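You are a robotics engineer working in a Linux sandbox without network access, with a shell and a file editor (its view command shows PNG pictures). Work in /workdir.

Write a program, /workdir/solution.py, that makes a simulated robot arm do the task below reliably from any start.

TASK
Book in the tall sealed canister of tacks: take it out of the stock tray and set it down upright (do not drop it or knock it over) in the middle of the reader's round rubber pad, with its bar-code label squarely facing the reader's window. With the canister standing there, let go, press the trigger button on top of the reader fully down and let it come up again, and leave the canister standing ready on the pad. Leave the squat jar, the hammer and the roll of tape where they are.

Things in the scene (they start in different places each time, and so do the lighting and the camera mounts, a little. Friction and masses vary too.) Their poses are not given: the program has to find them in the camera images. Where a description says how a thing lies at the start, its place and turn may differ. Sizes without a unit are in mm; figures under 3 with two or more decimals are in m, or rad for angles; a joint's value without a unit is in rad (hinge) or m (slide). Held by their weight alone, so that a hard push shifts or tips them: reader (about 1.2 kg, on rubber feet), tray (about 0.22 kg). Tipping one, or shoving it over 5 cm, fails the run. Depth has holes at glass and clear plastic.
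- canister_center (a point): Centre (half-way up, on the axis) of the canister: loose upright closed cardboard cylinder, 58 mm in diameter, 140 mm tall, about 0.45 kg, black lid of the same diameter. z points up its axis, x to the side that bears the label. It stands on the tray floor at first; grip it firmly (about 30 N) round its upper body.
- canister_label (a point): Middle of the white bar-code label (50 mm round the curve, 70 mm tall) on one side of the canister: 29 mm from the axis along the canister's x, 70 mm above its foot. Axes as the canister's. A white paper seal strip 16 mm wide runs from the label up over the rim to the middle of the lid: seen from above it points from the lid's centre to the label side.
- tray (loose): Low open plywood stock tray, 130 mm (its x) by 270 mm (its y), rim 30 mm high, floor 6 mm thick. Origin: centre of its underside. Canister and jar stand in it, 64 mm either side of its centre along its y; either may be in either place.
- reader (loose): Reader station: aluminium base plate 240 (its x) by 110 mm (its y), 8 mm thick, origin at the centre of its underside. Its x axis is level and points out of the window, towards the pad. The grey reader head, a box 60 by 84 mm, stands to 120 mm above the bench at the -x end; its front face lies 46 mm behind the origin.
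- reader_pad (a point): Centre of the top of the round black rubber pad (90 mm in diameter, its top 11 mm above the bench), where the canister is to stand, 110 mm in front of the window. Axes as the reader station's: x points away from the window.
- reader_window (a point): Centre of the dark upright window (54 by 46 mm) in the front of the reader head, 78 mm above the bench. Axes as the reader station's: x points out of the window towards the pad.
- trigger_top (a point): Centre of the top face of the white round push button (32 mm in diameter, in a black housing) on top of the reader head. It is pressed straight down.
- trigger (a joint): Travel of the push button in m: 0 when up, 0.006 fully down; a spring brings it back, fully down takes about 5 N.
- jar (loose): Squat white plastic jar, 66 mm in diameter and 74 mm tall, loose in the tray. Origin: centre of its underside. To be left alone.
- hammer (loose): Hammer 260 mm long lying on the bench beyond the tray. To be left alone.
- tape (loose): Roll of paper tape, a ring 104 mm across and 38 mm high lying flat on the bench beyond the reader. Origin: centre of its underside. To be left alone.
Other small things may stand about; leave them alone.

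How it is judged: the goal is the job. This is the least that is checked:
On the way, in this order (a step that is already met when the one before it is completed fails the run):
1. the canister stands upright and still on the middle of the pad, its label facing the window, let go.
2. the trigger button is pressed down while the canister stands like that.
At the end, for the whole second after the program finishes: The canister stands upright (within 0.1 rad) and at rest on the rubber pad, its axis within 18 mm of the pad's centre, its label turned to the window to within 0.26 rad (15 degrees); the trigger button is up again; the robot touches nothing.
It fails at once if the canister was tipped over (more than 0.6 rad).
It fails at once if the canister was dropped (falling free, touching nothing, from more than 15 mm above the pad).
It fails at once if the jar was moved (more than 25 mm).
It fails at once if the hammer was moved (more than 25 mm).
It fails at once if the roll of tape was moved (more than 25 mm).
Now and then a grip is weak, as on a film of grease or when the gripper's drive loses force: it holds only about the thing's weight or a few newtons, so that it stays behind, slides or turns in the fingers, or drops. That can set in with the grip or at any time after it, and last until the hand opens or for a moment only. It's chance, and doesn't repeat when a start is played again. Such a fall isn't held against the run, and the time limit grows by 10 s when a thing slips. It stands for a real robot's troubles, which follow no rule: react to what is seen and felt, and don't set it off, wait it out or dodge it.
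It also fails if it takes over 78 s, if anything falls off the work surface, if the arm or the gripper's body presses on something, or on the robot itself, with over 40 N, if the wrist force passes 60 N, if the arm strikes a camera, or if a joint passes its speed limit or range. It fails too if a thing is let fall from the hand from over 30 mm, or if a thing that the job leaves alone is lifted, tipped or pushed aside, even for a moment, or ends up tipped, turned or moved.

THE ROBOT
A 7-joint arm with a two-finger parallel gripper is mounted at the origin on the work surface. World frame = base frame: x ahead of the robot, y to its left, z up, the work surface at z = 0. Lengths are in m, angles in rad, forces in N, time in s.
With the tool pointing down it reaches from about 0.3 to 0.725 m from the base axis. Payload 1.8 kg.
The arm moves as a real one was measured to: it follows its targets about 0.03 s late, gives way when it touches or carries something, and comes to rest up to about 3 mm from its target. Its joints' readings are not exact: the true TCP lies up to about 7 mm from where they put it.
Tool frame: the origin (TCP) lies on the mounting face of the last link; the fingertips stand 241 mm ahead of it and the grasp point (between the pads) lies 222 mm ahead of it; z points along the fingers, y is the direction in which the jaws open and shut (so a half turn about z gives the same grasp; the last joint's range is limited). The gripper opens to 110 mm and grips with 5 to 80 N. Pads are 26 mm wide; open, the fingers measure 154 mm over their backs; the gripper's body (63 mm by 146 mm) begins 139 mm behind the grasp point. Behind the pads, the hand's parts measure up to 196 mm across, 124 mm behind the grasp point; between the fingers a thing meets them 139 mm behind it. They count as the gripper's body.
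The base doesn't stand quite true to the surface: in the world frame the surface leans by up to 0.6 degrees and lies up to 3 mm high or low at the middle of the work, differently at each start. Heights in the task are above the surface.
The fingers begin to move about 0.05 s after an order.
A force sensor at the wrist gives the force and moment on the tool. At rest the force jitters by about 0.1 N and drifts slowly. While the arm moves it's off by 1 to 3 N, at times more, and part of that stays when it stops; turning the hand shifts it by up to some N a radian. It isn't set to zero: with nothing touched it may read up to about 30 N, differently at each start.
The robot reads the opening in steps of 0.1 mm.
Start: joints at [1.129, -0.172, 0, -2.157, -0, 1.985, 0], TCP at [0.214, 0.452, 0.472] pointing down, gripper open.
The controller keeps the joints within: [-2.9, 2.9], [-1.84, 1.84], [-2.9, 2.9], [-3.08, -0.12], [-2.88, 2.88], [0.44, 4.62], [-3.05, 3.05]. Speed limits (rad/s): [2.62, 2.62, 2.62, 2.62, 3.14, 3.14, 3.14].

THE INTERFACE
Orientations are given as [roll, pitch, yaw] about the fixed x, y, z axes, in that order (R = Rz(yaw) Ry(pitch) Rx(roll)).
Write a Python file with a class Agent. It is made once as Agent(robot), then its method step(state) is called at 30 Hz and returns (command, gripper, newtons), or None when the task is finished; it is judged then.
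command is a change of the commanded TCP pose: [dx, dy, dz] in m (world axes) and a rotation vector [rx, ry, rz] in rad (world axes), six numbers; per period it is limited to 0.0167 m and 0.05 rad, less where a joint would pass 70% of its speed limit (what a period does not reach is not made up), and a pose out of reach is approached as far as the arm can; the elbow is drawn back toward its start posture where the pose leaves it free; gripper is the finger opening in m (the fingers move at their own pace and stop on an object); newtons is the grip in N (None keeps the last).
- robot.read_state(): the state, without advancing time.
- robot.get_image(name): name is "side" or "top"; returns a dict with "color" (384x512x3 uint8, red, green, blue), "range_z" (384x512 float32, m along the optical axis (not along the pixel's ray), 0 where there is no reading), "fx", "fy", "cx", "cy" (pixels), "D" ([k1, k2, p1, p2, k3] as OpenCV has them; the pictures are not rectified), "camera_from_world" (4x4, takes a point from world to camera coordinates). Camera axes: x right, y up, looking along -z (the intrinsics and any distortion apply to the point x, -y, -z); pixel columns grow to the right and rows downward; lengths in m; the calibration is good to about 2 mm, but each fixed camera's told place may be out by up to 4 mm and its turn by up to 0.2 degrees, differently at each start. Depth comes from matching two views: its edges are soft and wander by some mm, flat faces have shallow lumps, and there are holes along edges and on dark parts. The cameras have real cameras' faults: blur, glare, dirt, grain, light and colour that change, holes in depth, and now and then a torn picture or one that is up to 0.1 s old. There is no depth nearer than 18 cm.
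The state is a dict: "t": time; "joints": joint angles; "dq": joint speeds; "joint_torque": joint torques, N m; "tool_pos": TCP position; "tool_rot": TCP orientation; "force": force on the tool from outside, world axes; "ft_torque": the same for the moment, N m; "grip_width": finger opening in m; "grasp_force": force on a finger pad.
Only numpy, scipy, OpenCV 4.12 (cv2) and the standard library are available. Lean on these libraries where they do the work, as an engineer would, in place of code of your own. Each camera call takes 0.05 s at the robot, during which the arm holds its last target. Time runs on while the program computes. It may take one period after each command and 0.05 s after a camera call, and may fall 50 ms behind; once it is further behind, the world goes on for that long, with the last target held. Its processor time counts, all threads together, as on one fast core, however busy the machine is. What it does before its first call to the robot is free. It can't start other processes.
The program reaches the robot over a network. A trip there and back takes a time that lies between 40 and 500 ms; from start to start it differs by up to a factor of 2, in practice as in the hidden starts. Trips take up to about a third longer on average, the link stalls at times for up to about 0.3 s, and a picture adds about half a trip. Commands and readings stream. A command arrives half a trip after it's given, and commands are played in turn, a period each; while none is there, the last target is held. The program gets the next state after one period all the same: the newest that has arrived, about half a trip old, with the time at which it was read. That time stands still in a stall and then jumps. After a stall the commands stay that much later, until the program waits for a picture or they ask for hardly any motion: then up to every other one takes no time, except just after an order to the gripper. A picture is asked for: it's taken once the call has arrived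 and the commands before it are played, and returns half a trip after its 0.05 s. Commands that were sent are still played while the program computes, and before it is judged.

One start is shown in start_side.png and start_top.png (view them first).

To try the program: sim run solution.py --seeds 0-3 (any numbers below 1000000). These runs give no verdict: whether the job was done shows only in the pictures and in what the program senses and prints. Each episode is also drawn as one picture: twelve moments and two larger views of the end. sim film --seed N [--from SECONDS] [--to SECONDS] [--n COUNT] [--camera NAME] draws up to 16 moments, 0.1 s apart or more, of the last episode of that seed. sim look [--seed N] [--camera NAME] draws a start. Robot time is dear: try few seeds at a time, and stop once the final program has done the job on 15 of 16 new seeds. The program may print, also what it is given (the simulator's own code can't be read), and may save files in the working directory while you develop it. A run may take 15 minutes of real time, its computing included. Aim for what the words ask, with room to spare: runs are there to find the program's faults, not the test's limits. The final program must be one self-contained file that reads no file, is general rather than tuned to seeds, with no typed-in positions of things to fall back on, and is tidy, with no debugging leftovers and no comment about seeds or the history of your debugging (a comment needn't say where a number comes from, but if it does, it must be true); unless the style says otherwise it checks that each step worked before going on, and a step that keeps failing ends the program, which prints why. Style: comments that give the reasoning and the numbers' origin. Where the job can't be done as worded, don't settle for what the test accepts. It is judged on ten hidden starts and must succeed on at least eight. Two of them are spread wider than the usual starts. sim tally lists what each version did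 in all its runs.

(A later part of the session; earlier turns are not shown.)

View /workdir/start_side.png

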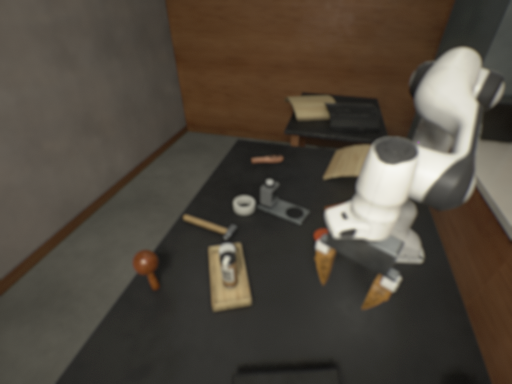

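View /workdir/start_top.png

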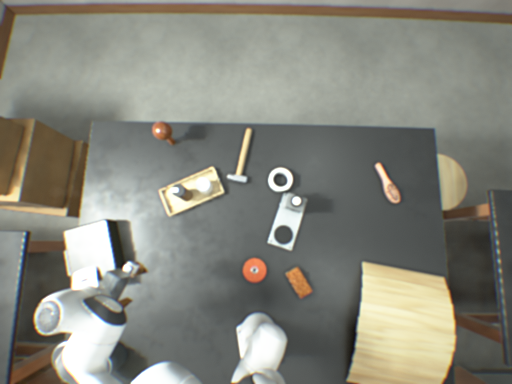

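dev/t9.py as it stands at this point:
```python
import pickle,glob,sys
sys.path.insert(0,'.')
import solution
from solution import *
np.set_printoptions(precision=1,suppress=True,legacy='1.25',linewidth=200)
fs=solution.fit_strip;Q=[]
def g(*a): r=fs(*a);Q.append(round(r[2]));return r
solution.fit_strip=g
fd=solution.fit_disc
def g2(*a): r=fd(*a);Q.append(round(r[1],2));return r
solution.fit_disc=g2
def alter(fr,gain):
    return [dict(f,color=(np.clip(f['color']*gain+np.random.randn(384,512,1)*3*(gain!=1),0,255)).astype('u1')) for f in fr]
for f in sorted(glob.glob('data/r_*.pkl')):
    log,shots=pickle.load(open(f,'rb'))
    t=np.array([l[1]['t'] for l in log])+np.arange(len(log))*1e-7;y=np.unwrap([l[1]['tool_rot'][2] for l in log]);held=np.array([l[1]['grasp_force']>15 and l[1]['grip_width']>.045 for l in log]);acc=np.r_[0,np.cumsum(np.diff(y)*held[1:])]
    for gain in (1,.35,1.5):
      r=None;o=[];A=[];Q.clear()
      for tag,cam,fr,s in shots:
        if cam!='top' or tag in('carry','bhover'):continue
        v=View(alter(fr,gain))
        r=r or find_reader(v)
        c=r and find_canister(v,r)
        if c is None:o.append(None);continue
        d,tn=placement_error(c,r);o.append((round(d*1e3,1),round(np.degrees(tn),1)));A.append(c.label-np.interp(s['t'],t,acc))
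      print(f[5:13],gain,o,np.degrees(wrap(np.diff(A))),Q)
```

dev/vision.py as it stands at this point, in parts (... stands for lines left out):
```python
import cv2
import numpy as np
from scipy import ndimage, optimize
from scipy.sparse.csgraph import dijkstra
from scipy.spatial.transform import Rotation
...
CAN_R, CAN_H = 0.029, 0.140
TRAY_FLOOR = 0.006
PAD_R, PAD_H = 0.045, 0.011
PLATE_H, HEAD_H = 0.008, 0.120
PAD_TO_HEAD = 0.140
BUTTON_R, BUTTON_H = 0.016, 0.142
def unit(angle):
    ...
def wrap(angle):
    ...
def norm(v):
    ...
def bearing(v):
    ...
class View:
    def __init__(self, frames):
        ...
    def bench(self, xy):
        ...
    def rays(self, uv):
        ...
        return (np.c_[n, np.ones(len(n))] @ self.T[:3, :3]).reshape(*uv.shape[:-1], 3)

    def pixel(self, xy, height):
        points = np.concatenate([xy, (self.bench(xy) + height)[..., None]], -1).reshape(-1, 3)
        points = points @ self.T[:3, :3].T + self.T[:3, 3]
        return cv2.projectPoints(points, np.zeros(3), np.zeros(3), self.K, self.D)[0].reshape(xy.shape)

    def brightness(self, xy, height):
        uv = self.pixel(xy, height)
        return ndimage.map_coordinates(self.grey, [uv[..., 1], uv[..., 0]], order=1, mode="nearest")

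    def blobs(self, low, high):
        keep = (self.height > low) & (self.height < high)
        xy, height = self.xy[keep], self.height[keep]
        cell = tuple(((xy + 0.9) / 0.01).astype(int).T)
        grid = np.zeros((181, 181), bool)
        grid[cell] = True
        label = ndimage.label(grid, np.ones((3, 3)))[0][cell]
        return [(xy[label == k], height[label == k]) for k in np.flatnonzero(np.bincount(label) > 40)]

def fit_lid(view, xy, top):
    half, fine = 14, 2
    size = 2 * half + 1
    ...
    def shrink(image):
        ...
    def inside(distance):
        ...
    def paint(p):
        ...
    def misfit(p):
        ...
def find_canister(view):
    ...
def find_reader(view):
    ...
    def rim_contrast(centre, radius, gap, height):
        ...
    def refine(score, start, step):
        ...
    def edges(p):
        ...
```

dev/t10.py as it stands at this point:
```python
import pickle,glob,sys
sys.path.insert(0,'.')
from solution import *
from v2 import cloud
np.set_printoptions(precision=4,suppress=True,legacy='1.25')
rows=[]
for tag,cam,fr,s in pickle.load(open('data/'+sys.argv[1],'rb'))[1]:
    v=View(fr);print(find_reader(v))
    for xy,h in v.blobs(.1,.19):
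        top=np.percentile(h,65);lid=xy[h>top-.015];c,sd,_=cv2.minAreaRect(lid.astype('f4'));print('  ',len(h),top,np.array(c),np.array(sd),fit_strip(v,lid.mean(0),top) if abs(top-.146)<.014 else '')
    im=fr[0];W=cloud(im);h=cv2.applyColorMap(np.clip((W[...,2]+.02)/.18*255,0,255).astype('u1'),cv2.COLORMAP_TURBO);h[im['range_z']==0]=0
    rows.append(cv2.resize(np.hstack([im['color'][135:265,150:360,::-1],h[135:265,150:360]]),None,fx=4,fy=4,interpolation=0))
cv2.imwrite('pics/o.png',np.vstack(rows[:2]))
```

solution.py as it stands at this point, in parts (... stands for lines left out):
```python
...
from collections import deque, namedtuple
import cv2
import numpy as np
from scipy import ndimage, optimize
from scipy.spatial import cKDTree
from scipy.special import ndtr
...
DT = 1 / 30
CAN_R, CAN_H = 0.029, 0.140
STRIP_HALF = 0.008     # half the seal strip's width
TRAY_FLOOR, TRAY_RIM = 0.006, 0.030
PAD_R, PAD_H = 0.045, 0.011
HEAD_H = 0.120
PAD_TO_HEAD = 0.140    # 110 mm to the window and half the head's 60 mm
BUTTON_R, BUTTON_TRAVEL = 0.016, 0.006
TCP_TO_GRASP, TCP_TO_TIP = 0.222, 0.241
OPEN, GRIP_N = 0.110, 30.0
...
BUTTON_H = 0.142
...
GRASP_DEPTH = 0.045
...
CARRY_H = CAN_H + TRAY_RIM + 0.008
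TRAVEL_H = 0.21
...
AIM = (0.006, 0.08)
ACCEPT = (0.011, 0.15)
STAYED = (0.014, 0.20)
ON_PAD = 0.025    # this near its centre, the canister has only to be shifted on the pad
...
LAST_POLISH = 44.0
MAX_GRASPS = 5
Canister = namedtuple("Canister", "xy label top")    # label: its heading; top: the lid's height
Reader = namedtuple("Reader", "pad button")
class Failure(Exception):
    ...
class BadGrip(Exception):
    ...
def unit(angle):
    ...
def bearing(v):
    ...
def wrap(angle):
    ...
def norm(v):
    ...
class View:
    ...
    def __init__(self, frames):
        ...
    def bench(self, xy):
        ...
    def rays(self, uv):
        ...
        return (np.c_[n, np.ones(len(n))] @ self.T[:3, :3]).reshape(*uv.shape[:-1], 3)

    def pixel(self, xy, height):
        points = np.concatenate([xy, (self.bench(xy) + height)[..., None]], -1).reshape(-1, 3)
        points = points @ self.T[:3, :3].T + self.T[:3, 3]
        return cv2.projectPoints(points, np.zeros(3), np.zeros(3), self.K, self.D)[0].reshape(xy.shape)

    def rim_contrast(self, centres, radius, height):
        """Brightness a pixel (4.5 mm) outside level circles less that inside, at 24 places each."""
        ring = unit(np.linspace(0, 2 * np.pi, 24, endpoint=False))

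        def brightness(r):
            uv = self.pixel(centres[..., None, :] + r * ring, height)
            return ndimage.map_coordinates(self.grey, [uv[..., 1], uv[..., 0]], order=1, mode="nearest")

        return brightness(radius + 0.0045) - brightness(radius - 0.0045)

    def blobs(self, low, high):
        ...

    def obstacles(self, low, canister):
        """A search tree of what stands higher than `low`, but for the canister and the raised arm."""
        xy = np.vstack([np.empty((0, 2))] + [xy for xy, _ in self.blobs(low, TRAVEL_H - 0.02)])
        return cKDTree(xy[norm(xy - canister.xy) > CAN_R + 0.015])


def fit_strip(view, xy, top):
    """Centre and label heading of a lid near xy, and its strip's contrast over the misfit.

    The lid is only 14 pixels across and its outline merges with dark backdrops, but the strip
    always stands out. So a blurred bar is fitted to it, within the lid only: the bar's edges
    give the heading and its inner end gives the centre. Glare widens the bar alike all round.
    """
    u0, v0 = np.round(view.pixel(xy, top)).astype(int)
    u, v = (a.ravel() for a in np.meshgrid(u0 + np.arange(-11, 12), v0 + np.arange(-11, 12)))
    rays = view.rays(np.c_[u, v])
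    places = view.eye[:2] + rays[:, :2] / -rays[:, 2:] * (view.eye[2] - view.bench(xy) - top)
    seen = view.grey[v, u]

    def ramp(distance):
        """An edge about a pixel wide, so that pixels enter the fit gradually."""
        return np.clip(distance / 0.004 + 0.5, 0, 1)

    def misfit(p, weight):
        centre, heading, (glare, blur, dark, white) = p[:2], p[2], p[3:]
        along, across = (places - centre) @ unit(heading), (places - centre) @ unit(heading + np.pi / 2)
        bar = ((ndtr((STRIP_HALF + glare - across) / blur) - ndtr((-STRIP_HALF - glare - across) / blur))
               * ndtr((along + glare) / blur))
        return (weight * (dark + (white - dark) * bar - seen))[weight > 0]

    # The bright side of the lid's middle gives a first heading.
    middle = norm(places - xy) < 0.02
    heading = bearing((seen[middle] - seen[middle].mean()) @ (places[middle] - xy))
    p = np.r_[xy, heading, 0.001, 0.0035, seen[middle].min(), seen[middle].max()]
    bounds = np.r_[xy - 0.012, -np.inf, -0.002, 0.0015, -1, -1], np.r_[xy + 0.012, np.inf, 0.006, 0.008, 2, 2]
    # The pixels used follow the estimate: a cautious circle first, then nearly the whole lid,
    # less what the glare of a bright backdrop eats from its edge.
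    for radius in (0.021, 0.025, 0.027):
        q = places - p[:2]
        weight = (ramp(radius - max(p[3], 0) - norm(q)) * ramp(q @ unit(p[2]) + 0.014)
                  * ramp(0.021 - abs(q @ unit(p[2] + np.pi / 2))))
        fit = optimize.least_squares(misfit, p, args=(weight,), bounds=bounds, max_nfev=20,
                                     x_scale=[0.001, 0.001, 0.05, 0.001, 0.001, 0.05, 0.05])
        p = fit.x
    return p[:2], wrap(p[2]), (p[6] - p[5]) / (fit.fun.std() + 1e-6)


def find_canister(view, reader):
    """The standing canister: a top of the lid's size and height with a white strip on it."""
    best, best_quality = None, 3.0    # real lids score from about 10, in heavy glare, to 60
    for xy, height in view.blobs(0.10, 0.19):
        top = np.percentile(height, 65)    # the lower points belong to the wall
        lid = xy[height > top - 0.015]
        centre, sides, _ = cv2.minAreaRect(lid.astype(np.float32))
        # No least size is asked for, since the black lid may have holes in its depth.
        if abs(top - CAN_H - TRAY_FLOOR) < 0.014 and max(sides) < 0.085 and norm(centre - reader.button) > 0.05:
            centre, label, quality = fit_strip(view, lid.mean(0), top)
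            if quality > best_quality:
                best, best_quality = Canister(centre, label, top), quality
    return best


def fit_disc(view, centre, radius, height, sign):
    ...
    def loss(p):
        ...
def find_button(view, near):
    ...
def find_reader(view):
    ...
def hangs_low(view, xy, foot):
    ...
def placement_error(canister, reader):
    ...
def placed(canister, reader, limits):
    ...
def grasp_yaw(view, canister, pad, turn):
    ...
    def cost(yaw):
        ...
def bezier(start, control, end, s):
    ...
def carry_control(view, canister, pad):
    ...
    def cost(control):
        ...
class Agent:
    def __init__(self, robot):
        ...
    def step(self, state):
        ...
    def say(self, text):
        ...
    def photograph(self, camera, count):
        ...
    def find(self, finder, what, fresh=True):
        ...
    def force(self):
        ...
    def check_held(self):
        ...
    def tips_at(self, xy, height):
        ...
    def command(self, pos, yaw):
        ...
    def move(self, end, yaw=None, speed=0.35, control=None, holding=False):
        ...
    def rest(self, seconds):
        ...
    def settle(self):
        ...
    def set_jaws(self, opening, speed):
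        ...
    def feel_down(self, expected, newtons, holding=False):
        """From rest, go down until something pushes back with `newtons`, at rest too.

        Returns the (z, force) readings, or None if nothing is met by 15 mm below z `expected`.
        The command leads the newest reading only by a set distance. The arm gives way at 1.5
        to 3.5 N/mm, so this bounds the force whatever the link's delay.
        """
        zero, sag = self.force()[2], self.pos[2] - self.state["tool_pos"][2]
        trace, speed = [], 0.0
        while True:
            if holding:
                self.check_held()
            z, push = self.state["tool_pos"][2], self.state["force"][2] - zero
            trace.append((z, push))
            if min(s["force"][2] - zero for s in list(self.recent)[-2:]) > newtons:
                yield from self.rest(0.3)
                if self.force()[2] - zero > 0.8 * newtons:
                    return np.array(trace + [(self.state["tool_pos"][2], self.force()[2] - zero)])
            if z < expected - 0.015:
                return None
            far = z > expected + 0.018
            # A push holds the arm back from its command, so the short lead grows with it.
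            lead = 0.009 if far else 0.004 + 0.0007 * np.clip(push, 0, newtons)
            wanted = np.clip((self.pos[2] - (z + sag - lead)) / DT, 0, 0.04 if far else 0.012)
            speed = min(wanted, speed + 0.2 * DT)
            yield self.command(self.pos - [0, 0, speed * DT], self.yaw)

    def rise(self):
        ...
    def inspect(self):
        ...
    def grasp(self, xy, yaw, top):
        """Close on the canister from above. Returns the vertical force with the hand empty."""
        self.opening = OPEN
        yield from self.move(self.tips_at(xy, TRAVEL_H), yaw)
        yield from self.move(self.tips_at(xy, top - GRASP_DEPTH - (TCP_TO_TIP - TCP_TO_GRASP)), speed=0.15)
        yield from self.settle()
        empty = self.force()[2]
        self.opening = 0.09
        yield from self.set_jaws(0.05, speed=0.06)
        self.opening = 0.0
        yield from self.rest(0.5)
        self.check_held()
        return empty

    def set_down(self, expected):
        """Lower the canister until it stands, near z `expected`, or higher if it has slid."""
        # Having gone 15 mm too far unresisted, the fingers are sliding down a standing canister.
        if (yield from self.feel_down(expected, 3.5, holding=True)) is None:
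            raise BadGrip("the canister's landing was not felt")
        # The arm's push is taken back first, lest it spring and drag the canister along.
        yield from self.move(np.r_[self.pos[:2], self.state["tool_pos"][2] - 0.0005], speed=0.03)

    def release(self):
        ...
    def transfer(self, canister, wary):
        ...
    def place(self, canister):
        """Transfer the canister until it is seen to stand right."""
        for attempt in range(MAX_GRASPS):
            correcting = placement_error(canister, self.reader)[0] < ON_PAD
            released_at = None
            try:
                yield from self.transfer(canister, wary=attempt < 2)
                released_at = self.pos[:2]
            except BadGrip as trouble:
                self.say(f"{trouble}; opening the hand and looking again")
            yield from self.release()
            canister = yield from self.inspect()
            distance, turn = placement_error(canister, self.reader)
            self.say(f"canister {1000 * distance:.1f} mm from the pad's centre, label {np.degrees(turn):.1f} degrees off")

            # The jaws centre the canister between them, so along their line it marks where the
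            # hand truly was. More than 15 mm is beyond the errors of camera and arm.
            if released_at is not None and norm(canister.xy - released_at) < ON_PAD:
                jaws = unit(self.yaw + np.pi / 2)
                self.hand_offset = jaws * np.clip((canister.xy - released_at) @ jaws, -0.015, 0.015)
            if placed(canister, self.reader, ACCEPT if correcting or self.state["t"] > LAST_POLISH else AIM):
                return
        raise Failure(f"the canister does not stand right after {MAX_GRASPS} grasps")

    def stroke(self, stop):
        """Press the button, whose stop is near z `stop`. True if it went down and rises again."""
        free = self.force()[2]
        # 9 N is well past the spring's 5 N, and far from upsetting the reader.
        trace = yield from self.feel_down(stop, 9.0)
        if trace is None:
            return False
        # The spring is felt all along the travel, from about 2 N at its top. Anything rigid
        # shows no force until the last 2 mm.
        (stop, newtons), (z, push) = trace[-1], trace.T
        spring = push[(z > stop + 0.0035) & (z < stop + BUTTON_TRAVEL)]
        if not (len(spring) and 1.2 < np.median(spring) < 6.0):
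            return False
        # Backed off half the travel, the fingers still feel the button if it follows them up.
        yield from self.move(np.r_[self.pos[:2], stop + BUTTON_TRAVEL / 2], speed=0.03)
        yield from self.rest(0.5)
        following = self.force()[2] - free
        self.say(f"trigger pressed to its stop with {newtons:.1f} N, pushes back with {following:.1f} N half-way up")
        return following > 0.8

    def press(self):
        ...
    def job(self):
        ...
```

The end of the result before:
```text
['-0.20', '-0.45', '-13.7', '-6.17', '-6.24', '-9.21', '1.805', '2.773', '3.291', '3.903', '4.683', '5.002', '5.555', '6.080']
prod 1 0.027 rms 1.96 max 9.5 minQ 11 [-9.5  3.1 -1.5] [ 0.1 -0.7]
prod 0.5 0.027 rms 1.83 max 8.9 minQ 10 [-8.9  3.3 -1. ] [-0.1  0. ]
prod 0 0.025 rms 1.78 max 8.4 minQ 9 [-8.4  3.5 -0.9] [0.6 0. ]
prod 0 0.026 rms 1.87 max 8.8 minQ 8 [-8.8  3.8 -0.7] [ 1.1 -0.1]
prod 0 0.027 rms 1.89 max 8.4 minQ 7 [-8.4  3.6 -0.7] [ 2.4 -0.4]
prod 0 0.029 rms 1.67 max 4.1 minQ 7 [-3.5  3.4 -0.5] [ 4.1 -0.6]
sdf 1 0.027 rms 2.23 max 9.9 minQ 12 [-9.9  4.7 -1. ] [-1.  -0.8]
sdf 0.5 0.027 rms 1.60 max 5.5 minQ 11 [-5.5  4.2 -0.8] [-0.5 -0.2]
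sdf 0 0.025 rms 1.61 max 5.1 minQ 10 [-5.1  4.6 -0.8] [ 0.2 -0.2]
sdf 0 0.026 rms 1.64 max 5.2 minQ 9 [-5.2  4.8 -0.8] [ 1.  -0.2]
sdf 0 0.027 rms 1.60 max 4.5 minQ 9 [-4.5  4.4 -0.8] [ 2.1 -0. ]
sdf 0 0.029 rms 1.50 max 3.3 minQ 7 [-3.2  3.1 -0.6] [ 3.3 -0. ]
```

```bash
cd /workdir; cat > dev/t12.py <<'E'
import pickle,sys,inspect
sys.path.insert(0,'.')
import solution
from solution import *
np.set_printoptions(precision=1,suppress=True,linewidth=250)
DS=pickle.load(open('data/ds.pkl','rb'))
def fs(view, xy, top,last=.027,sdf=1,rb=.034,acr=.021):
    u0, v0 = np.round(view.pixel(xy, top)).astype(int)
    u, v = (a.ravel() for a in np.meshgrid(u0 + np.arange(-11, 12), v0 + np.arange(-11, 12)))
    rays = view.rays(np.c_[u, v])
    places = view.eye[:2] + rays[:, :2] / -rays[:, 2:] * (view.eye[2] - view.bench(xy) - top)
    seen = view.grey[v, u]
    ramp=lambda d:np.clip(d / 0.004 + 0.5, 0, 1)
    def misfit(p, weight,back):
        centre, heading, (glare, blur, dark, white, edge) = p[:2], p[2], p[3:]
        along, across = (places - centre) @ unit(heading), (places - centre) @ unit(heading + np.pi / 2)
        if sdf:
            out = np.c_[abs(across) - STRIP_HALF, -along]
            bar = ndtr((glare - norm(np.maximum(out, 0)) - np.minimum(out.max(1), 0)) / blur)
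        else: bar = ((ndtr((STRIP_HALF + glare - across) / blur) - ndtr((-STRIP_HALF - glare - across) / blur))* ndtr((along + glare) / blur))
        lid=dark+(back-dark)*ndtr((norm(places-centre)-edge)/blur)
        return (weight * (lid + (white - lid) * bar - seen))[weight > 0]
    middle = norm(places - xy) < 0.02
    heading = bearing((seen[middle] - seen[middle].mean()) @ (places[middle] - xy))
    p = np.r_[xy, heading, 0.001, 0.0035, seen[middle].min(), seen[middle].max(),.028]
    bounds = np.r_[xy - 0.012, -np.inf, -0.002, 0.0015, -1, -1,.02], np.r_[xy + 0.012, np.inf, 0.006, 0.008, 2, 2,.034]
    for radius in (0.021, 0.025, last):
        q = places - p[:2]
        uv=view.pixel(p[:2]+rb*q/norm(q)[:,None],top);back=ndimage.map_coordinates(view.grey,[uv[:,1],uv[:,0]],order=1)
        weight = (ramp(radius - norm(q)) * ramp(q @ unit(p[2]) + 0.014)* ramp(acr - abs(q @ unit(p[2] + np.pi / 2))))
        fit = optimize.least_squares(misfit, p, args=(weight,back), bounds=bounds, max_nfev=20,x_scale=[0.001, 0.001, 0.05, 0.001, 0.001, 0.05, 0.05,.001])
        p = fit.x
    return p[:2], wrap(p[2]), (p[6] - p[5]) / (fit.fun.std() + 1e-6)
for sdf in(0,1):
 for rb in (.031,.035):
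  for last in(.025,.027,.029):
    E=[];G=[];Q=[]
    for f,seq in DS:
        R=[fs(v,l,c.top,last,sdf,rb) for v,c,l,acc in seq];Q+=[r[2] for r in R]
        a=np.array([r[1]-s[3] for r,s in zip(R,seq)]);e=np.degrees(wrap(np.diff(a)));E.append(e)
        if '6.170' in f or '9.215' in f:G.append(e)
    e=np.concatenate(E);print(sdf,rb,last,'rms %.2f max %.1f minQ %.0f'%(np.sqrt((e**2).mean()),abs(e).max(),min(Q)),*G)
E
python3 dev/t12.py
```

```text
0 0.031 0.025 rms 1.64 max 6.9 minQ 12 [-6.9  2.5 -0.7] [-1.6  0.1]
0 0.031 0.027 rms 1.55 max 6.5 minQ 12 [-6.5  2.3 -0.4] [-1.3 -0.2]
0 0.031 0.029 rms 1.46 max 5.9 minQ 12 [-5.9  2.2 -0.4] [-0.7 -0.2]
0 0.035 0.025 rms 1.91 max 8.5 minQ 11 [-8.5  3.2 -0.6] [-1.2  0.1]
0 0.035 0.027 rms 1.55 max 6.0 minQ 11 [-6.   2.7 -0.3] [-1.  -0.1]
0 0.035 0.029 rms 1.47 max 5.1 minQ 11 [-5.1  2.2 -0.3] [-0.2 -0.2]
1 0.031 0.025 rms 1.56 max 4.8 minQ 13 [-4.8  2.8 -0.5] [-1.9  0.1]
1 0.031 0.027 rms 1.45 max 4.6 minQ 13 [-4.6  2.4 -0.4] [-1.4 -0. ]
1 0.031 0.029 rms 1.34 max 3.8 minQ 13 [-3.8  2.3 -0.4] [-0.8 -0.1]
1 0.035 0.025 rms 1.52 max 4.1 minQ 12 [-4.1  3.4 -0.5] [-1.5  0.1]
1 0.035 0.027 rms 1.41 max 3.6 minQ 12 [-3.4  2.9 -0.3] [-1.1  0.2]
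1 0.035 0.029 rms 1.32 max 3.6 minQ 11 [-2.7  2.3 -0.3] [-0.2  0.1]
```

```bash
cd /workdir; python3 - <<'E'
s=open('solution.py').read()
def R(a,b):
    global s
    assert s.count(a)==1,(s.count(a),a)
    s=s.replace(a,b)
i,j=s.index("def fit_strip"),s.index("def find_canister")
s=s[:i]+'''def fit_strip(view, xy, top):
    """Centre and label heading of a lid near xy, and its strip's contrast over the misfit.

    The lid is only 14 pixels across and its outline merges with dark backdrops, but the strip
    always stands out. So a blurred bar is fitted to it, within the lid only: the bar's edges
    give the heading and its inner end gives the centre. Glare widens the bar alike all round
    and lets a bright backdrop creep over the lid's edge; both are fitted too.
    """
    u0, v0 = np.round(view.pixel(xy, top)).astype(int)
    u, v = (a.ravel() for a in np.meshgrid(u0 + np.arange(-11, 12), v0 + np.arange(-11, 12)))
    rays = view.rays(np.c_[u, v])
    places = view.eye[:2] + rays[:, :2] / -rays[:, 2:] * (view.eye[2] - view.bench(xy) - top)
    seen = view.grey[v, u]

    def ramp(distance):
        """An edge about a pixel wide, so that pixels enter the fit gradually."""
        return np.clip(distance / 0.004 + 0.5, 0, 1)

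    def misfit(p, weight, backdrop):
        q, (heading, glare, blur, edge, dark, white) = places - p[:2], p[2:]
        beyond = np.c_[abs(q @ unit(heading + np.pi / 2)) - STRIP_HALF, -q @ unit(heading)]
        from_strip = norm(np.maximum(beyond, 0)) + np.minimum(beyond.max(1), 0)    # signed distance
        lid = dark + (backdrop - dark) * ndtr((norm(q) - edge) / blur)
        drawn = lid + (white - lid) * ndtr((glare - from_strip) / blur)
        return (weight * (drawn - seen))[weight > 0]

    # The bright side of the lid's middle gives a first heading.
    middle = norm(places - xy) < 0.02
    side = bearing((seen[middle] - seen[middle].mean()) @ (places[middle] - xy))
    #            x, y        heading  glare   blur    edge   dark                white
    p = np.r_[xy, side, 0.001, 0.0035, 0.028, seen[middle].min(), seen[middle].max()]
    low = np.r_[xy - 0.012, -np.inf, -0.002, 0.0015, 0.020, -1, -1]
    high = np.r_[xy + 0.012, np.inf, 0.006, 0.008, 0.034, 2, 2]
    scale = [0.001, 0.001, 0.05, 0.001, 0.001, 0.001, 0.05, 0.05]
    # The pixels used follow the estimate: those about the strip, within a cautious circle at
    # first and then out to the lid's edge.
    for radius in (0.021, 0.025, CAN_R):
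        q = places - p[:2]
        weight = (ramp(radius - norm(q)) * ramp(q @ unit(p[2]) + 0.014)
                  * ramp(0.021 - abs(q @ unit(p[2] + np.pi / 2))))
        backdrop = view.brightness(p[:2] + (CAN_R + 0.006) * unit(bearing(q.T)), top)
        fit = optimize.least_squares(misfit, p, args=(weight, backdrop), bounds=(low, high),
                                     x_scale=scale, max_nfev=20)
        p = fit.x
    return p[:2], wrap(p[2]), (p[7] - p[6]) / (fit.fun.std() + 1e-6)


'''.replace("    #            x, y        heading  glare   blur    edge   dark                white\n","    # The unknowns: centre, heading, glare, blur, the lid's edge, its grey and the strip's.\n")+s[j:]
i,j=s.index("    def rim_contrast"),s.index("    def blobs")
s=s[:i]+'''    def brightness(self, xy, height):
        uv = self.pixel(xy, height)
        return ndimage.map_coordinates(self.grey, [uv[..., 1], uv[..., 0]], order=1, mode="nearest")

    def rim_contrast(self, centres, radius, height):
        """Brightness a pixel (4.5 mm) outside level circles less that inside, at 24 places each."""
        centres, ring = centres[..., None, :], unit(np.linspace(0, 2 * np.pi, 24, endpoint=False))
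        return (self.brightness(centres + (radius + 0.0045) * ring, height)
                - self.brightness(centres + (radius - 0.0045) * ring, height))

'''+s[j:]
R("real lids score from about 10, in heavy glare, to 60","real lids score over 10, even in heavy glare")
R("""        # Having gone 15 mm too far unresisted, the fingers are sliding down a standing canister.
        if (yield from self.feel_down(expected, 3.5, holding=True)) is None:""","""        # 5 N is about the canister's weight and beyond the sensor's error. Having gone 15 mm
        # too far without it, the fingers are sliding down a canister that already stands.
        if (yield from self.feel_down(expected, 5.0, holding=True)) is None:""")
R('''        """Transfer the canister until it is seen to stand right."""''','''        """Transfer the canister until it is seen to stand right. It is let go after each try."""''')
open('solution.py','w').write(s)
E
python3 dev/t9.py | grep ' 1 \['; sed -n '285,460p' solution.py
```

```text
r_-0.207 1 [(621.2, -84.6), (2.5, -0.2), (2.4, -0.5)] [0.5 0.4] [0.37, 0.38, 23, 29, 28]
r_-0.453 1 [(478.0, -54.0), (5.6, 0.7)] [-2.1] [0.3, 0.48, 28, 29]
r_-13.75 1 [(394.3, -10.1), (4.9, 6.5), (1.2, -0.9), (0.9, -1.0)] [ 0.  -2.3  0.1] [0.42, 0.48, 23, 24, 26, 27]
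r_-6.170 1 [(358.3, 172.3), (356.6, 175.0), (5.7, -0.9), (5.6, -0.6)] [-2.7  2.3 -0.3] [0.42, 0.29, 11, 12, 16, 17]
r_-6.243 1 [(452.4, 50.6), (5.7, -0.7), (2.0, -0.4), (2.0, -0.6)] [ 0.1 -0.6  0.3] [0.43, 0.48, 23, 26, 27, 29]
r_-9.215 1 [(562.1, 10.0), (4.1, 1.2), (4.4, 1.1)] [-0.2  0.1] [0.31, 0.35, 14, 16, 15]
r_1.805. 1 [(353.1, -102.2), (9.6, -3.0)] [1.9] [0.31, 0.47, 23, 19]
r_2.773. 1 [(627.4, -160.0), (5.4, 0.3), (2.9, -8.7), (3.1, -8.7)] [1.  1.6 0. ] [0.43, 0.45, 17, 23, 21, 21]
r_3.291. 1 [(621.8, -68.1), (1.4, -1.3), (1.6, -1.2)] [ 0.8 -0.1] [0.45, 0.5, 17, 26, 28]
r_3.903. 1 [(278.2, -145.4), (4.2, -1.5), (4.3, -1.7)] [3.6 0.3] [0.53, 0.48, 19, 22, 22]
r_4.683. 1 [(595.3, 179.6), (8.6, -0.4), (1.1, 0.0), (1.3, -1.3)] [0.4 0.3 1.3] [0.49, 0.49, 19, 25, 23, 24]
r_5.002. 1 [(506.6, 29.5), (506.7, 29.6), (9.4, 2.5), (2.7, -0.3), (2.7, -0.1)] [-0.  -2.7  1.4 -0.2] [0.2, 0.29, 26, 25, 29, 28, 29]
r_5.555. 1 [(210.4, -70.2), (4.6, 5.6), (4.6, 5.7)] [-0.1 -0. ] [0.39, 0.49, 20, 25, 25]
r_6.080. 1 [(474.0, -123.0), (473.8, -123.1)] [0.1] [0.55, 0.47, 17, 19]
    """
    others = view.obstacles(canister.top - GRASP_DEPTH - 0.035, canister)

    def cost(yaw):
        backs = canister.xy + np.outer([-0.07, 0.07], unit(yaw + np.pi / 2))
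        crowding = max(0.0, 0.04 - others.query(backs)[0].min())
        return max(abs(yaw - bearing(canister.xy)), abs(yaw + turn - bearing(pad))) + 25 * crowding

    return min(bearing(canister.xy) + np.linspace(-2.2, 2.2, 45), key=cost)


def bezier(start, control, end, s):
    s = np.asarray(s)[..., None]
    return (1 - s) ** 2 * start + 2 * s * (1 - s) * control + s ** 2 * end


def carry_control(view, canister, pad):
    """Control point of a short curve to the pad that goes round whatever a canister that has
    slid could strike (the jar, the head) and passes over as few low things as it can."""
    tall, low = view.obstacles(TRAY_RIM + 0.012, canister), view.obstacles(0.014, canister)

    def cost(control):
        path = bezier(canister.xy, control, pad, np.linspace(0, 1, 30))
        steps = norm(np.diff(path, axis=0))
        crowding = max(0.0, CAN_R + 0.035 - tall.query(path)[0].min())
        over_things = steps[low.query(path[1:])[0] < CAN_R + 0.005].sum()
        out_of_reach = max(0.0, 0.33 - norm(path).min(), norm(path).max() - 0.70)
        return steps.sum() + over_things + 30 * (crowding + out_of_reach)

    span = pad - canister.xy
    return min((canister.xy + along * span + aside * unit(bearing(span) + np.pi / 2)
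                for along in (0.5, 0.25, 0.0, 0.75) for aside in np.linspace(-0.3, 0.3, 21)), key=cost)


# ---------------------------------------------------------------------------------- acting

class Agent:
    def __init__(self, robot):
        self.robot = robot
        self.state = None
        self.recent = deque(maxlen=5)     # the last states with distinct times
        self.pos = self.yaw = None        # the commanded pose; the tool always points down
        self.opening = OPEN
        self.view = None                  # the latest view from the top camera
        self.reader = None
        self.hand_offset = np.zeros(2)    # near the reader: the hand as seen, less as commanded
        self.script = self.job()

    def step(self, state):
        self.state = state
        if self.pos is None:
            self.pos, self.yaw = np.array(state["tool_pos"]), state["tool_rot"][2]
        if not self.recent or state["t"] > self.recent[-1]["t"]:
            self.recent.append(state)
        try:
            return next(self.script), self.opening, GRIP_N
        except StopIteration:
            self.say("done")
        except Failure as failure:
            self.say(f"stopped: {failure}")
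        return None

    def say(self, text):
        print(f"{self.state['t']:5.1f} s  {text}")

    # Senses

    def photograph(self, camera, count):
        return View([self.robot.get_image(camera) for _ in range(count)])

    def find(self, finder, what, fresh=True):
        """Run a finder on the top view, with new pictures if it comes up empty."""
        for attempt in range(3):
            if fresh or attempt:
                self.view = self.photograph("top", 3)
            found = finder(self.view)
            if found is not None:
                return found
        raise Failure(f"cannot see {what}")

    def force(self):
        """The wrist force, averaged over the last states. Only its changes mean anything."""
        return np.mean([s["force"] for s in self.recent], axis=0)

    def check_held(self):
        # The 58 mm canister reads as about 56 mm; without it the jaws shut at once.
        if self.state["grip_width"] < 0.040:
            raise BadGrip("the canister is not between the fingers")

    # Motions

    def tips_at(self, xy, height):
        """The TCP position that puts the fingertips at this place and height."""
        return np.r_[xy, self.view.bench(xy) + height + TCP_TO_TIP]

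    def command(self, pos, yaw):
        change = np.r_[pos - self.pos, 0, 0, yaw - self.yaw]
        self.pos, self.yaw = pos, yaw
        return change

    def move(self, end, yaw=None, speed=0.35, control=None, holding=False):
        """Go smoothly to a pose, straight or curving towards `control` (x, y)."""
        start, start_yaw, start_force = self.pos, self.yaw, self.force()
        turn = 0.0 if yaw is None else yaw - start_yaw
        middle = (start + end) / 2
        if control is not None:
            middle[:2] = control
        # The profile 3s^2 - 2s^3 peaks at 1.5 times its mean speed and 6 / duration^2 in
        # acceleration. The limits are 1.2 rad/s and 1.2 m/s^2, half that with the canister.
        knots = np.linspace(0, 1, 200)
        run = np.r_[0, norm(np.diff(bezier(start, middle, end, knots), axis=0)).cumsum()]
        length = run[-1]
        duration = max(1.5 * length / speed, 1.5 * abs(turn) / 1.2,
                       np.sqrt(6 * length / (0.6 if holding else 1.2)), 0.2)
        for s in np.linspace(0, 1, int(duration / DT) + 2)[1:]:
            if holding:
                self.check_held()
            # The canister's weight and the sensor's error in motion stay below 10 N together.
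            if norm(self.force() - start_force) > 20:
                yield self.command(np.array(self.state["tool_pos"]), self.yaw)
                raise Failure("the hand met something on its way")
            s = s * s * (3 - 2 * s)
            pos = bezier(start, middle, end, np.interp(s * length, run, knots))
            yield self.command(pos, start_yaw + s * turn)

    def rest(self, seconds):
        """Hold the pose, by the clock of the states, which stands still while the link stalls."""
        until = self.state["t"] + seconds
        while self.state["t"] < until:
            yield np.zeros(6)

    def settle(self):
        """Wait until the states, which lag the commands, show the arm still and on target."""
        yield from self.rest(0.3)
        for _ in range(2):
            until = self.state["t"] + 1.5
            while self.state["t"] < until:
                still = np.ptp([s["tool_pos"] for s in self.recent], axis=0).max() < 0.0005
                # At rest the arm is up to 3 mm off, and the canister pulls it down by as much.
                if still and norm(self.state["tool_pos"] - self.pos) < 0.007:
                    return
                yield np.zeros(6)
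            # Motion that the controller cut short is not made up, so it is ordered again.
            target, yaw = self.pos, self.yaw
            self.pos = np.array(self.state["tool_pos"])
            self.yaw += wrap(self.state["tool_rot"][2] - yaw)
            yield from self.move(target, yaw, speed=0.1)
        raise Failure("the arm does not reach its target")

    def set_jaws(self, opening, speed):
        """Move the jaws slowly; at their own pace they would knock the canister about."""
        for self.opening in np.linspace(self.opening, opening, int(abs(opening - self.opening) / speed / DT) + 2):
            yield np.zeros(6)

    def feel_down(self, expected, newtons, holding=False):
        """From rest, go down until something pushes back with `newtons`, at rest too.

        Returns the (z, force) readings, or None if nothing is met by 15 mm below z `expected`.
        The command leads the newest reading only by a set distance. The arm gives way at 1.5
        to 3.5 N/mm, so this bounds the force whatever the link's delay.
        """
        zero, sag = self.force()[2], self.pos[2] - self.state["tool_pos"][2]
        trace, speed = [], 0.0
        while True:
            if holding:
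                self.check_held()
            z, push = self.state["tool_pos"][2], self.state["force"][2] - zero
            trace.append((z, push))
            if min(s["force"][2] - zero for s in list(self.recent)[-2:]) > newtons:
                yield from self.rest(0.3)
                if self.force()[2] - zero > 0.8 * newtons:
                    return np.array(trace + [(self.state["tool_pos"][2], self.force()[2] - zero)])
            if z < expected - 0.015:
                return None
            far = z > expected + 0.018
            # A push holds the arm back from its command, so the short lead grows with it.
```

```bash
cd /workdir; python3 - <<'E'
s=open('solution.py').read()
def R(a,b):
    global s
    assert s.count(a)==1,(s.count(a),a)
    s=s.replace(a,b)
c="""        # The profile 3s^2 - 2s^3 peaks at 1.5 times its mean speed and 6 / duration^2 in
        # acceleration. The limits are 1.2 rad/s and 1.2 m/s^2, half that with the canister.
"""
R(c,"")
R("        length = run[-1]\n","""        length = run[-1]
        # The profile 3s^2 - 2s^3 peaks at 1.5 times its mean speed, and in acceleration at
        # 6 length / duration^2. It keeps to 1.2 rad/s and 1.2 m/s^2 (0.6 with the canister).
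""")
R("""        for s in np.linspace(0, 1, int(duration / DT) + 2)[1:]:
""","""        # Straight up is the way out of a contact, so there the force may change freely.
        guarded = end[2] < start[2] or norm(end[:2] - start[:2]) > 0.001
        for s in np.linspace(0, 1, int(duration / DT) + 2)[1:]:
""")
R("if norm(self.force() - start_force) > 20:","if guarded and norm(self.force() - start_force) > 20:")
R("""The arm gives way at 1.5
        to 3.5 N/mm, so this""","""The arm was measured to
        give way at about 2 N/mm, so this""")
R("""        trace, speed = [], 0.0
        while True:
""","""        trace, speed, until = [], 0.0, self.state["t"] + 20.0
        while self.state["t"] < until:
""")
R("""            yield self.command(self.pos - [0, 0, speed * DT], self.yaw)
""","""            yield self.command(self.pos - [0, 0, speed * DT], self.yaw)
        raise Failure("the hand does not get down")
""")
R("""        yield from self.rest(0.5)
        self.check_held()
        return empty""","""        yield from self.rest(0.6)
        if abs(self.state["grip_width"] - 2 * CAN_R) > 0.01 or self.state["grasp_force"] < GRIP_N / 2:
            raise BadGrip("the jaws have not closed firmly on the canister")
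        return empty""")
R("""        yield from self.rest(0.6)
        if abs(self.state["grip_width"] - 2 * CAN_R) > 0.01 or self.state["grasp_force"] < GRIP_N / 2:
            raise BadGrip("the jaws have not closed firmly on the canister")
        return empty""","""        yield from self.rest(0.5)
        until = self.state["t"] + 1.0    # a stall may have held the order up
        while abs(self.state["grip_width"] - 2 * CAN_R) > 0.01 or self.state["grasp_force"] < GRIP_N / 2:
            if self.state["t"] > until:
                raise BadGrip("the jaws have not closed firmly on the canister")
            yield np.zeros(6)
        return empty""")
open('solution.py','w').write(s)
E
python3 -c "import solution"; sim run solution.py --seeds 100-107
```

```text
seed 100: ran (49.67 s, 0.63 s of it while the program computed)
  peaks (forces smoothed over 0.04 s; joint_speed as a share of its limit): {'wrist_N': 15.91, 'joint_speed': 0.43}
  printed:
     22.8 s  canister 9.6 mm from the pad's centre, label -0.6 degrees off
     35.8 s  canister 0.1 mm from the pad's centre, label 1.0 degrees off
     44.0 s  trigger pressed to its stop with 13.8 N, pushes back with 3.3 N half-way up
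     47.0 s  done
seed 101: ran (50.08 s, 0.65 s of it while the program computed)
  peaks (forces smoothed over 0.04 s; joint_speed as a share of its limit): {'wrist_N': 13.44, 'joint_speed': 0.24}
  printed:
     25.7 s  canister 8.4 mm from the pad's centre, label 1.8 degrees off
     38.5 s  canister 1.8 mm from the pad's centre, label 0.7 degrees off
     45.1 s  trigger pressed to its stop with 12.8 N, pushes back with 2.9 N half-way up
     48.0 s  done
seed 102: ran (34.41 s, 0.38 s of it while the program computed)
  peaks (forces smoothed over 0.04 s; joint_speed as a share of its limit): {'wrist_N': 13.47, 'joint_speed': 0.4}
  printed:
     21.7 s  canister 5.7 mm from the pad's centre, label 2.6 degrees off
     28.9 s  trigger pressed to its stop with 13.1 N, pushes back with 3.2 N half-way up
     32.2 s  done
seed 103: ran (47.5 s, 0.38 s of it while the program computed)
  peaks (forces smoothed over 0.04 s; joint_speed as a share of its limit): {'wrist_N': 15.66, 'joint_speed': 0.24}
  printed:
     21.6 s  canister 8.4 mm from the pad's centre, label 6.1 degrees off
     34.8 s  canister 3.3 mm from the pad's centre, label -1.5 degrees off
     42.0 s  trigger pressed to its stop with 14.5 N, pushes back with 2.6 N half-way up
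     45.0 s  done
seed 104: ran (34.54 s, 0.31 s of it while the program computed)
  peaks (forces smoothed over 0.04 s; joint_speed as a share of its limit): {'wrist_N': 14.64, 'joint_speed': 0.29}
  printed:
     21.9 s  canister 4.9 mm from the pad's centre, label -2.5 degrees off
     29.3 s  trigger pressed to its stop with 14.3 N, pushes back with 2.9 N half-way up
     32.2 s  done
seed 105: ran (47.03 s, 0.43 s of it while the program computed)
  peaks (forces smoothed over 0.04 s; joint_speed as a share of its limit): {'wrist_N': 13.56, 'joint_speed': 0.3}
  printed:
     22.3 s  canister 12.8 mm from the pad's centre, label -4.9 degrees off
     34.6 s  canister 0.9 mm from the pad's centre, label 1.7 degrees off
     41.5 s  trigger pressed to its stop with 13.4 N, pushes back with 3.0 N half-way up
     44.7 s  done
seed 106: ran (45.6 s, 0.48 s of it while the program computed)
  peaks (forces smoothed over 0.04 s; joint_speed as a share of its limit): {'wrist_N': 15.3, 'joint_speed': 0.31}
  printed:
     21.1 s  canister 9.6 mm from the pad's centre, label 0.6 degrees off
     33.3 s  canister 1.8 mm from the pad's centre, label -0.6 degrees off
     40.3 s  trigger pressed to its stop with 14.3 N, pushes back with 2.3 N half-way up
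     43.3 s  done
seed 107: ran (47.79 s, 0.38 s of it while the program computed)
  peaks (forces smoothed over 0.04 s; joint_speed as a share of its limit): {'wrist_N': 16.33, 'joint_speed': 0.27}
  printed:
     21.6 s  canister 7.9 mm from the pad's centre, label -0.0 degrees off
     34.0 s  canister 1.5 mm from the pad's centre, label 2.1 degrees off
     42.1 s  trigger pressed to its stop with 13.3 N, pushes back with 2.4 N half-way up
     45.3 s  done
seed 100 drawn, picture: /workdir/pics/film_29_100.png
seed 101 drawn, picture: /workdir/pics/film_29_101.png
seed 102 drawn, picture: /workdir/pics/film_29_102.png
seed 103 drawn, picture: /workdir/pics/film_29_103.png
seed 104 drawn, picture: /workdir/pics/film_29_104.png
seed 105 drawn, picture: /workdir/pics/film_29_105.png
seed 106 drawn, picture: /workdir/pics/film_29_106.png
seed 107 drawn, picture: /workdir/pics/film_29_107.png
8 run
```

```bash
cd /workdir; sim run solution.py --seeds 108-115; sim tally
```

```text
seed 108: ran (46.52 s, 0.27 s of it while the program computed)
  peaks (forces smoothed over 0.04 s; joint_speed as a share of its limit): {'wrist_N': 15.04, 'joint_speed': 0.37}
  printed:
     20.6 s  canister 10.9 mm from the pad's centre, label -3.9 degrees off
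     33.2 s  canister 2.4 mm from the pad's centre, label 5.4 degrees off
     41.0 s  trigger pressed to its stop with 12.6 N, pushes back with 3.0 N half-way up
     44.1 s  done
seed 109: ran (50.76 s, 0.39 s of it while the program computed)
  peaks (forces smoothed over 0.04 s; joint_speed as a share of its limit): {'wrist_N': 17.28, 'joint_speed': 0.31}
  printed:
     23.9 s  canister 13.0 mm from the pad's centre, label -0.4 degrees off
     36.9 s  canister 0.9 mm from the pad's centre, label 0.4 degrees off
     45.0 s  trigger pressed to its stop with 14.4 N, pushes back with 2.9 N half-way up
     48.3 s  done
seed 110: ran (51.29 s, 0.42 s of it while the program computed)
  peaks (forces smoothed over 0.04 s; joint_speed as a share of its limit): {'wrist_N': 16.2, 'joint_speed': 0.44}
  printed:
     23.4 s  canister 16.1 mm from the pad's centre, label -2.2 degrees off
     37.4 s  canister 1.1 mm from the pad's centre, label 0.1 degrees off
     45.6 s  trigger pressed to its stop with 14.9 N, pushes back with 2.7 N half-way up
     48.7 s  done
seed 111: ran (42.88 s, 0.2 s of it while the program computed)
  peaks (forces smoothed over 0.04 s; joint_speed as a share of its limit): {'wrist_N': 13.63, 'joint_speed': 0.39}
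  printed:
     19.7 s  canister 10.5 mm from the pad's centre, label -1.2 degrees off
     31.5 s  canister 1.4 mm from the pad's centre, label -1.4 degrees off
     38.0 s  trigger pressed to its stop with 12.9 N, pushes back with 2.2 N half-way up
     40.9 s  done
seed 112: ran (44.47 s, 0.16 s of it while the program computed)
  peaks (forces smoothed over 0.04 s; joint_speed as a share of its limit): {'wrist_N': 13.88, 'joint_speed': 0.3}
  printed:
     19.6 s  canister 8.4 mm from the pad's centre, label 3.5 degrees off
     32.0 s  canister 2.0 mm from the pad's centre, label -0.7 degrees off
     38.9 s  trigger pressed to its stop with 13.5 N, pushes back with 2.7 N half-way up
     42.2 s  done
seed 113: ran (29.4 s, 0.17 s of it while the program computed)
  peaks (forces smoothed over 0.04 s; joint_speed as a share of its limit): {'wrist_N': 12.9, 'joint_speed': 0.21}
  printed:
     18.0 s  canister 4.7 mm from the pad's centre, label -2.8 degrees off
     24.6 s  trigger pressed to its stop with 12.6 N, pushes back with 2.9 N half-way up
     27.4 s  done
seed 114: ran (30.58 s, 0.07 s of it while the program computed)
  peaks (forces smoothed over 0.04 s; joint_speed as a share of its limit): {'wrist_N': 13.66, 'joint_speed': 0.21}
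  printed:
     18.6 s  canister 2.9 mm from the pad's centre, label 1.7 degrees off
     25.4 s  trigger pressed to its stop with 13.4 N, pushes back with 2.9 N half-way up
     28.3 s  done
seed 115: ran (44.34 s, 0.31 s of it while the program computed)
  peaks (forces smoothed over 0.04 s; joint_speed as a share of its limit): {'wrist_N': 12.3, 'joint_speed': 0.29}
  printed:
     20.4 s  canister 7.7 mm from the pad's centre, label -1.3 degrees off
     32.3 s  canister 2.1 mm from the pad's centre, label -2.9 degrees off
     39.2 s  trigger pressed to its stop with 11.9 N, pushes back with 2.9 N half-way up
     42.4 s  done
seed 108 drawn, picture: /workdir/pics/film_37_108.png
seed 109 drawn, picture: /workdir/pics/film_37_109.png
seed 110 drawn, picture: /workdir/pics/film_37_110.png
seed 111 drawn, picture: /workdir/pics/film_37_111.png
seed 112 drawn, picture: /workdir/pics/film_37_112.png
seed 113 drawn, picture: /workdir/pics/film_37_113.png
seed 114 drawn, picture: /workdir/pics/film_37_114.png
seed 115 drawn, picture: /workdir/pics/film_37_115.png
8 run
version 1, dev/probe.py: 6 runs, on seeds 0-5; peak wrist force 0 N, highest fall 0 mm, largest shift of a thing to be left alone 0 mm
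version 2, dev/a1.py: 3 runs, on seeds 0-2; peak wrist force 15 N, highest fall 0 mm, largest shift of a thing to be left alone 1 mm
version 3, dev/a2.py: 4 runs, on seeds 3-6; peak wrist force 18 N, highest fall 0 mm, largest shift of a thing to be left alone 0 mm
version 4, dev/a3.py: 6 runs, on seeds 7-12; peak wrist force 16 N, highest fall 0 mm, largest shift of a thing to be left alone 0 mm
version 5, dev/i1.py: 1 runs, on seeds 9; peak wrist force 16 N, highest fall 0 mm, largest shift of a thing to be left alone 0 mm
version 6, dev/i2.py: 1 runs, on seeds 32; peak wrist force 13 N, highest fall 0 mm, largest shift of a thing to be left alone 0 mm
version 7, solution.py as it stands: 16 runs, on seeds 100-115; peak wrist force 17 N, highest fall 0 mm, largest shift of a thing to be left alone 0 mm
```

```bash
cd /workdir; python3 - <<'E'
import cv2,numpy as np,glob
L=[]
for s in range(100,116):
    a=cv2.imread(glob.glob(f'pics/film_*_{s}.png')[0])[830:990,290:450]
    a=cv2.resize(a,(400,400),interpolation=cv2.INTER_CUBIC);cv2.putText(a,str(s),(4,20),0,.7,(0,255,255),2);L.append(a)
cv2.imwrite('pics/o.png',np.vstack([np.hstack(L[i:i+4]) for i in range(0,16,4)]))
E
grep -n -i "seed\|debug\|pickle\|open(" solution.py; wc -l solution.py
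```

View /workdir/pics/o.png

```text
633 solution.py
```

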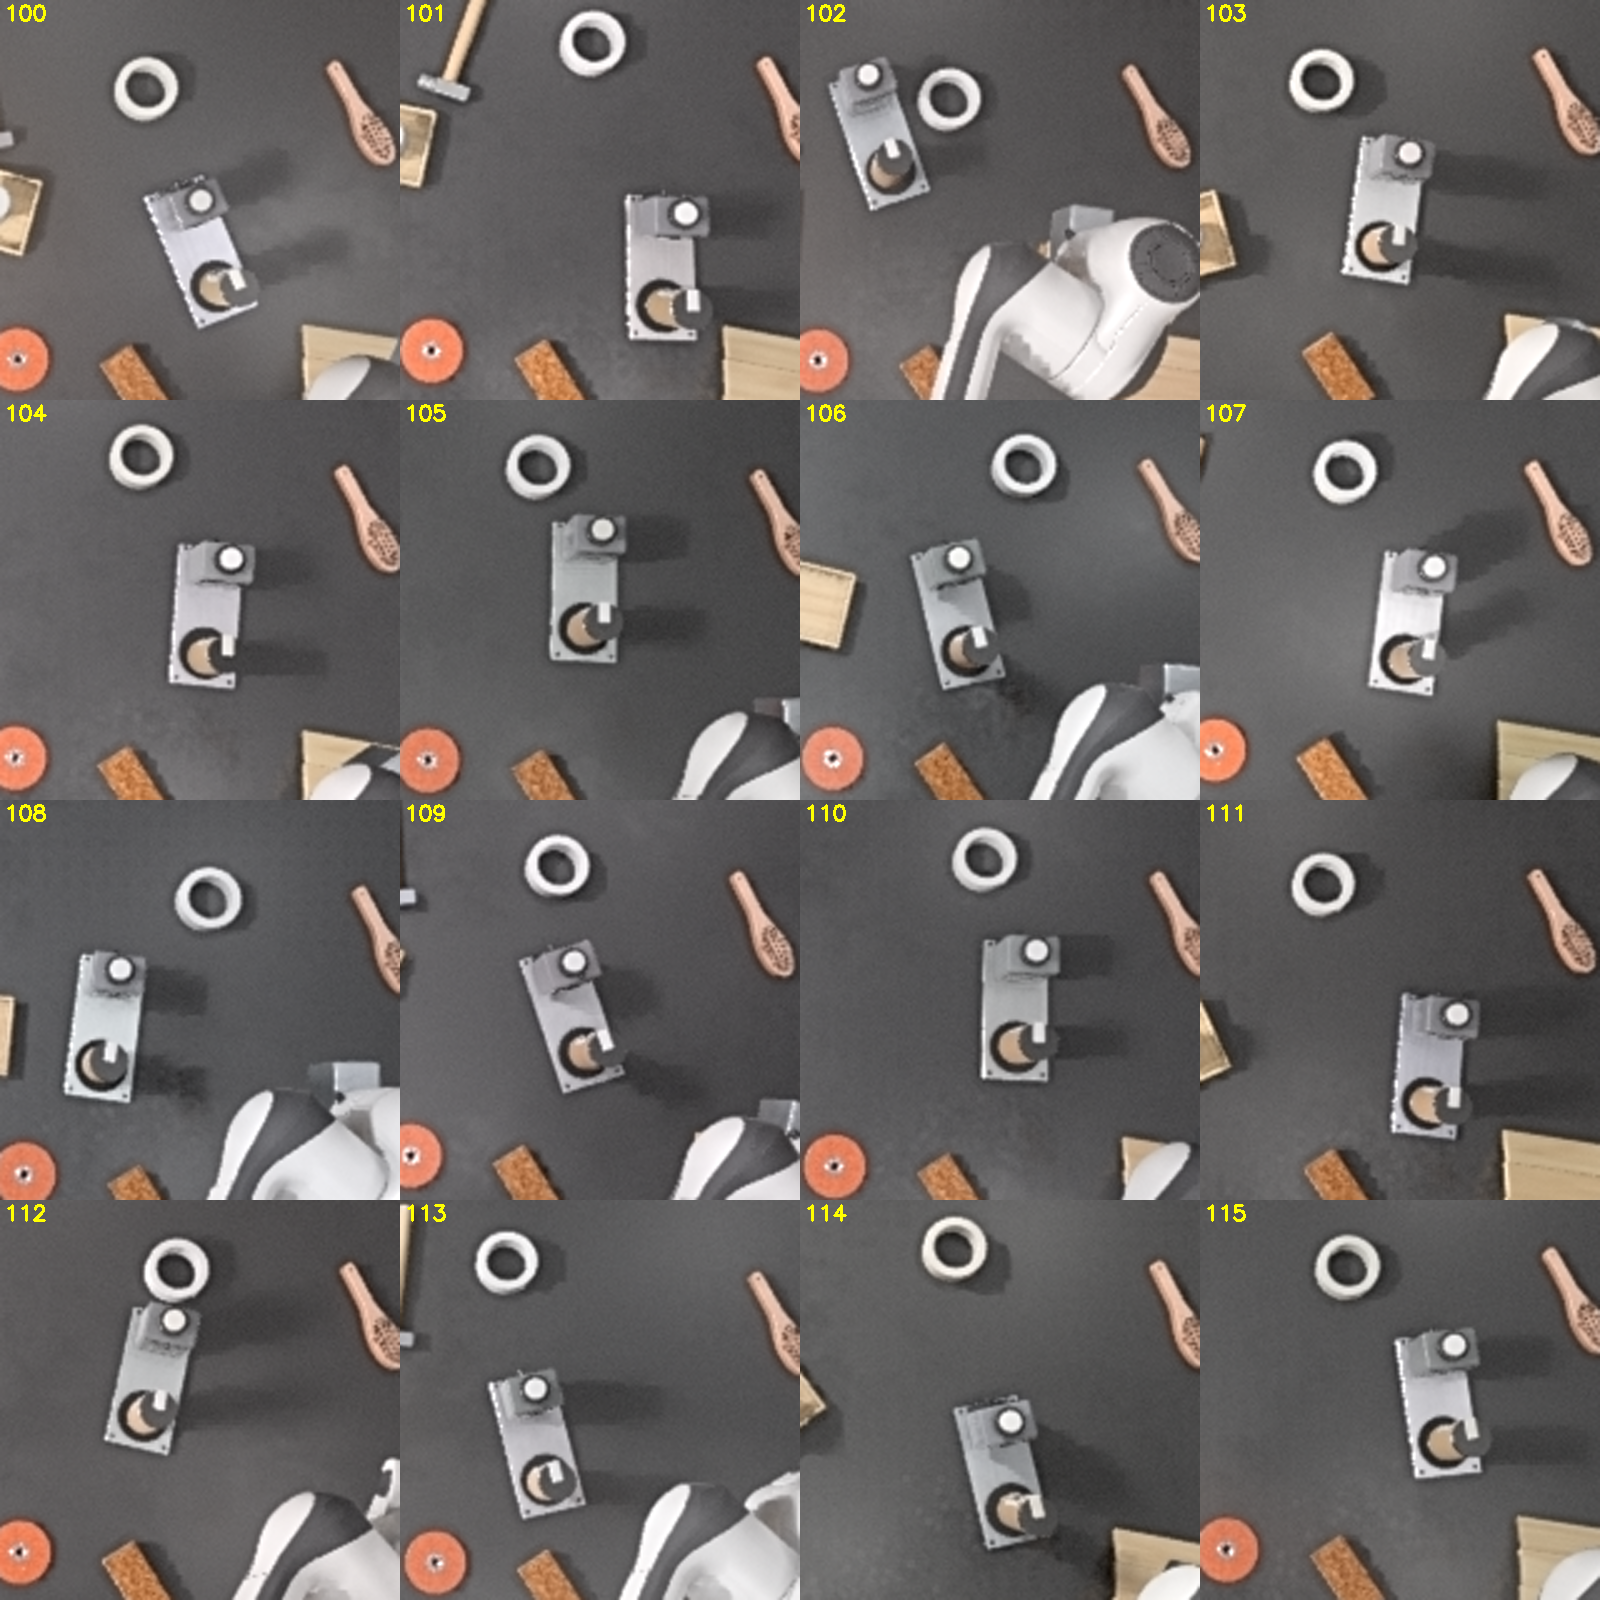

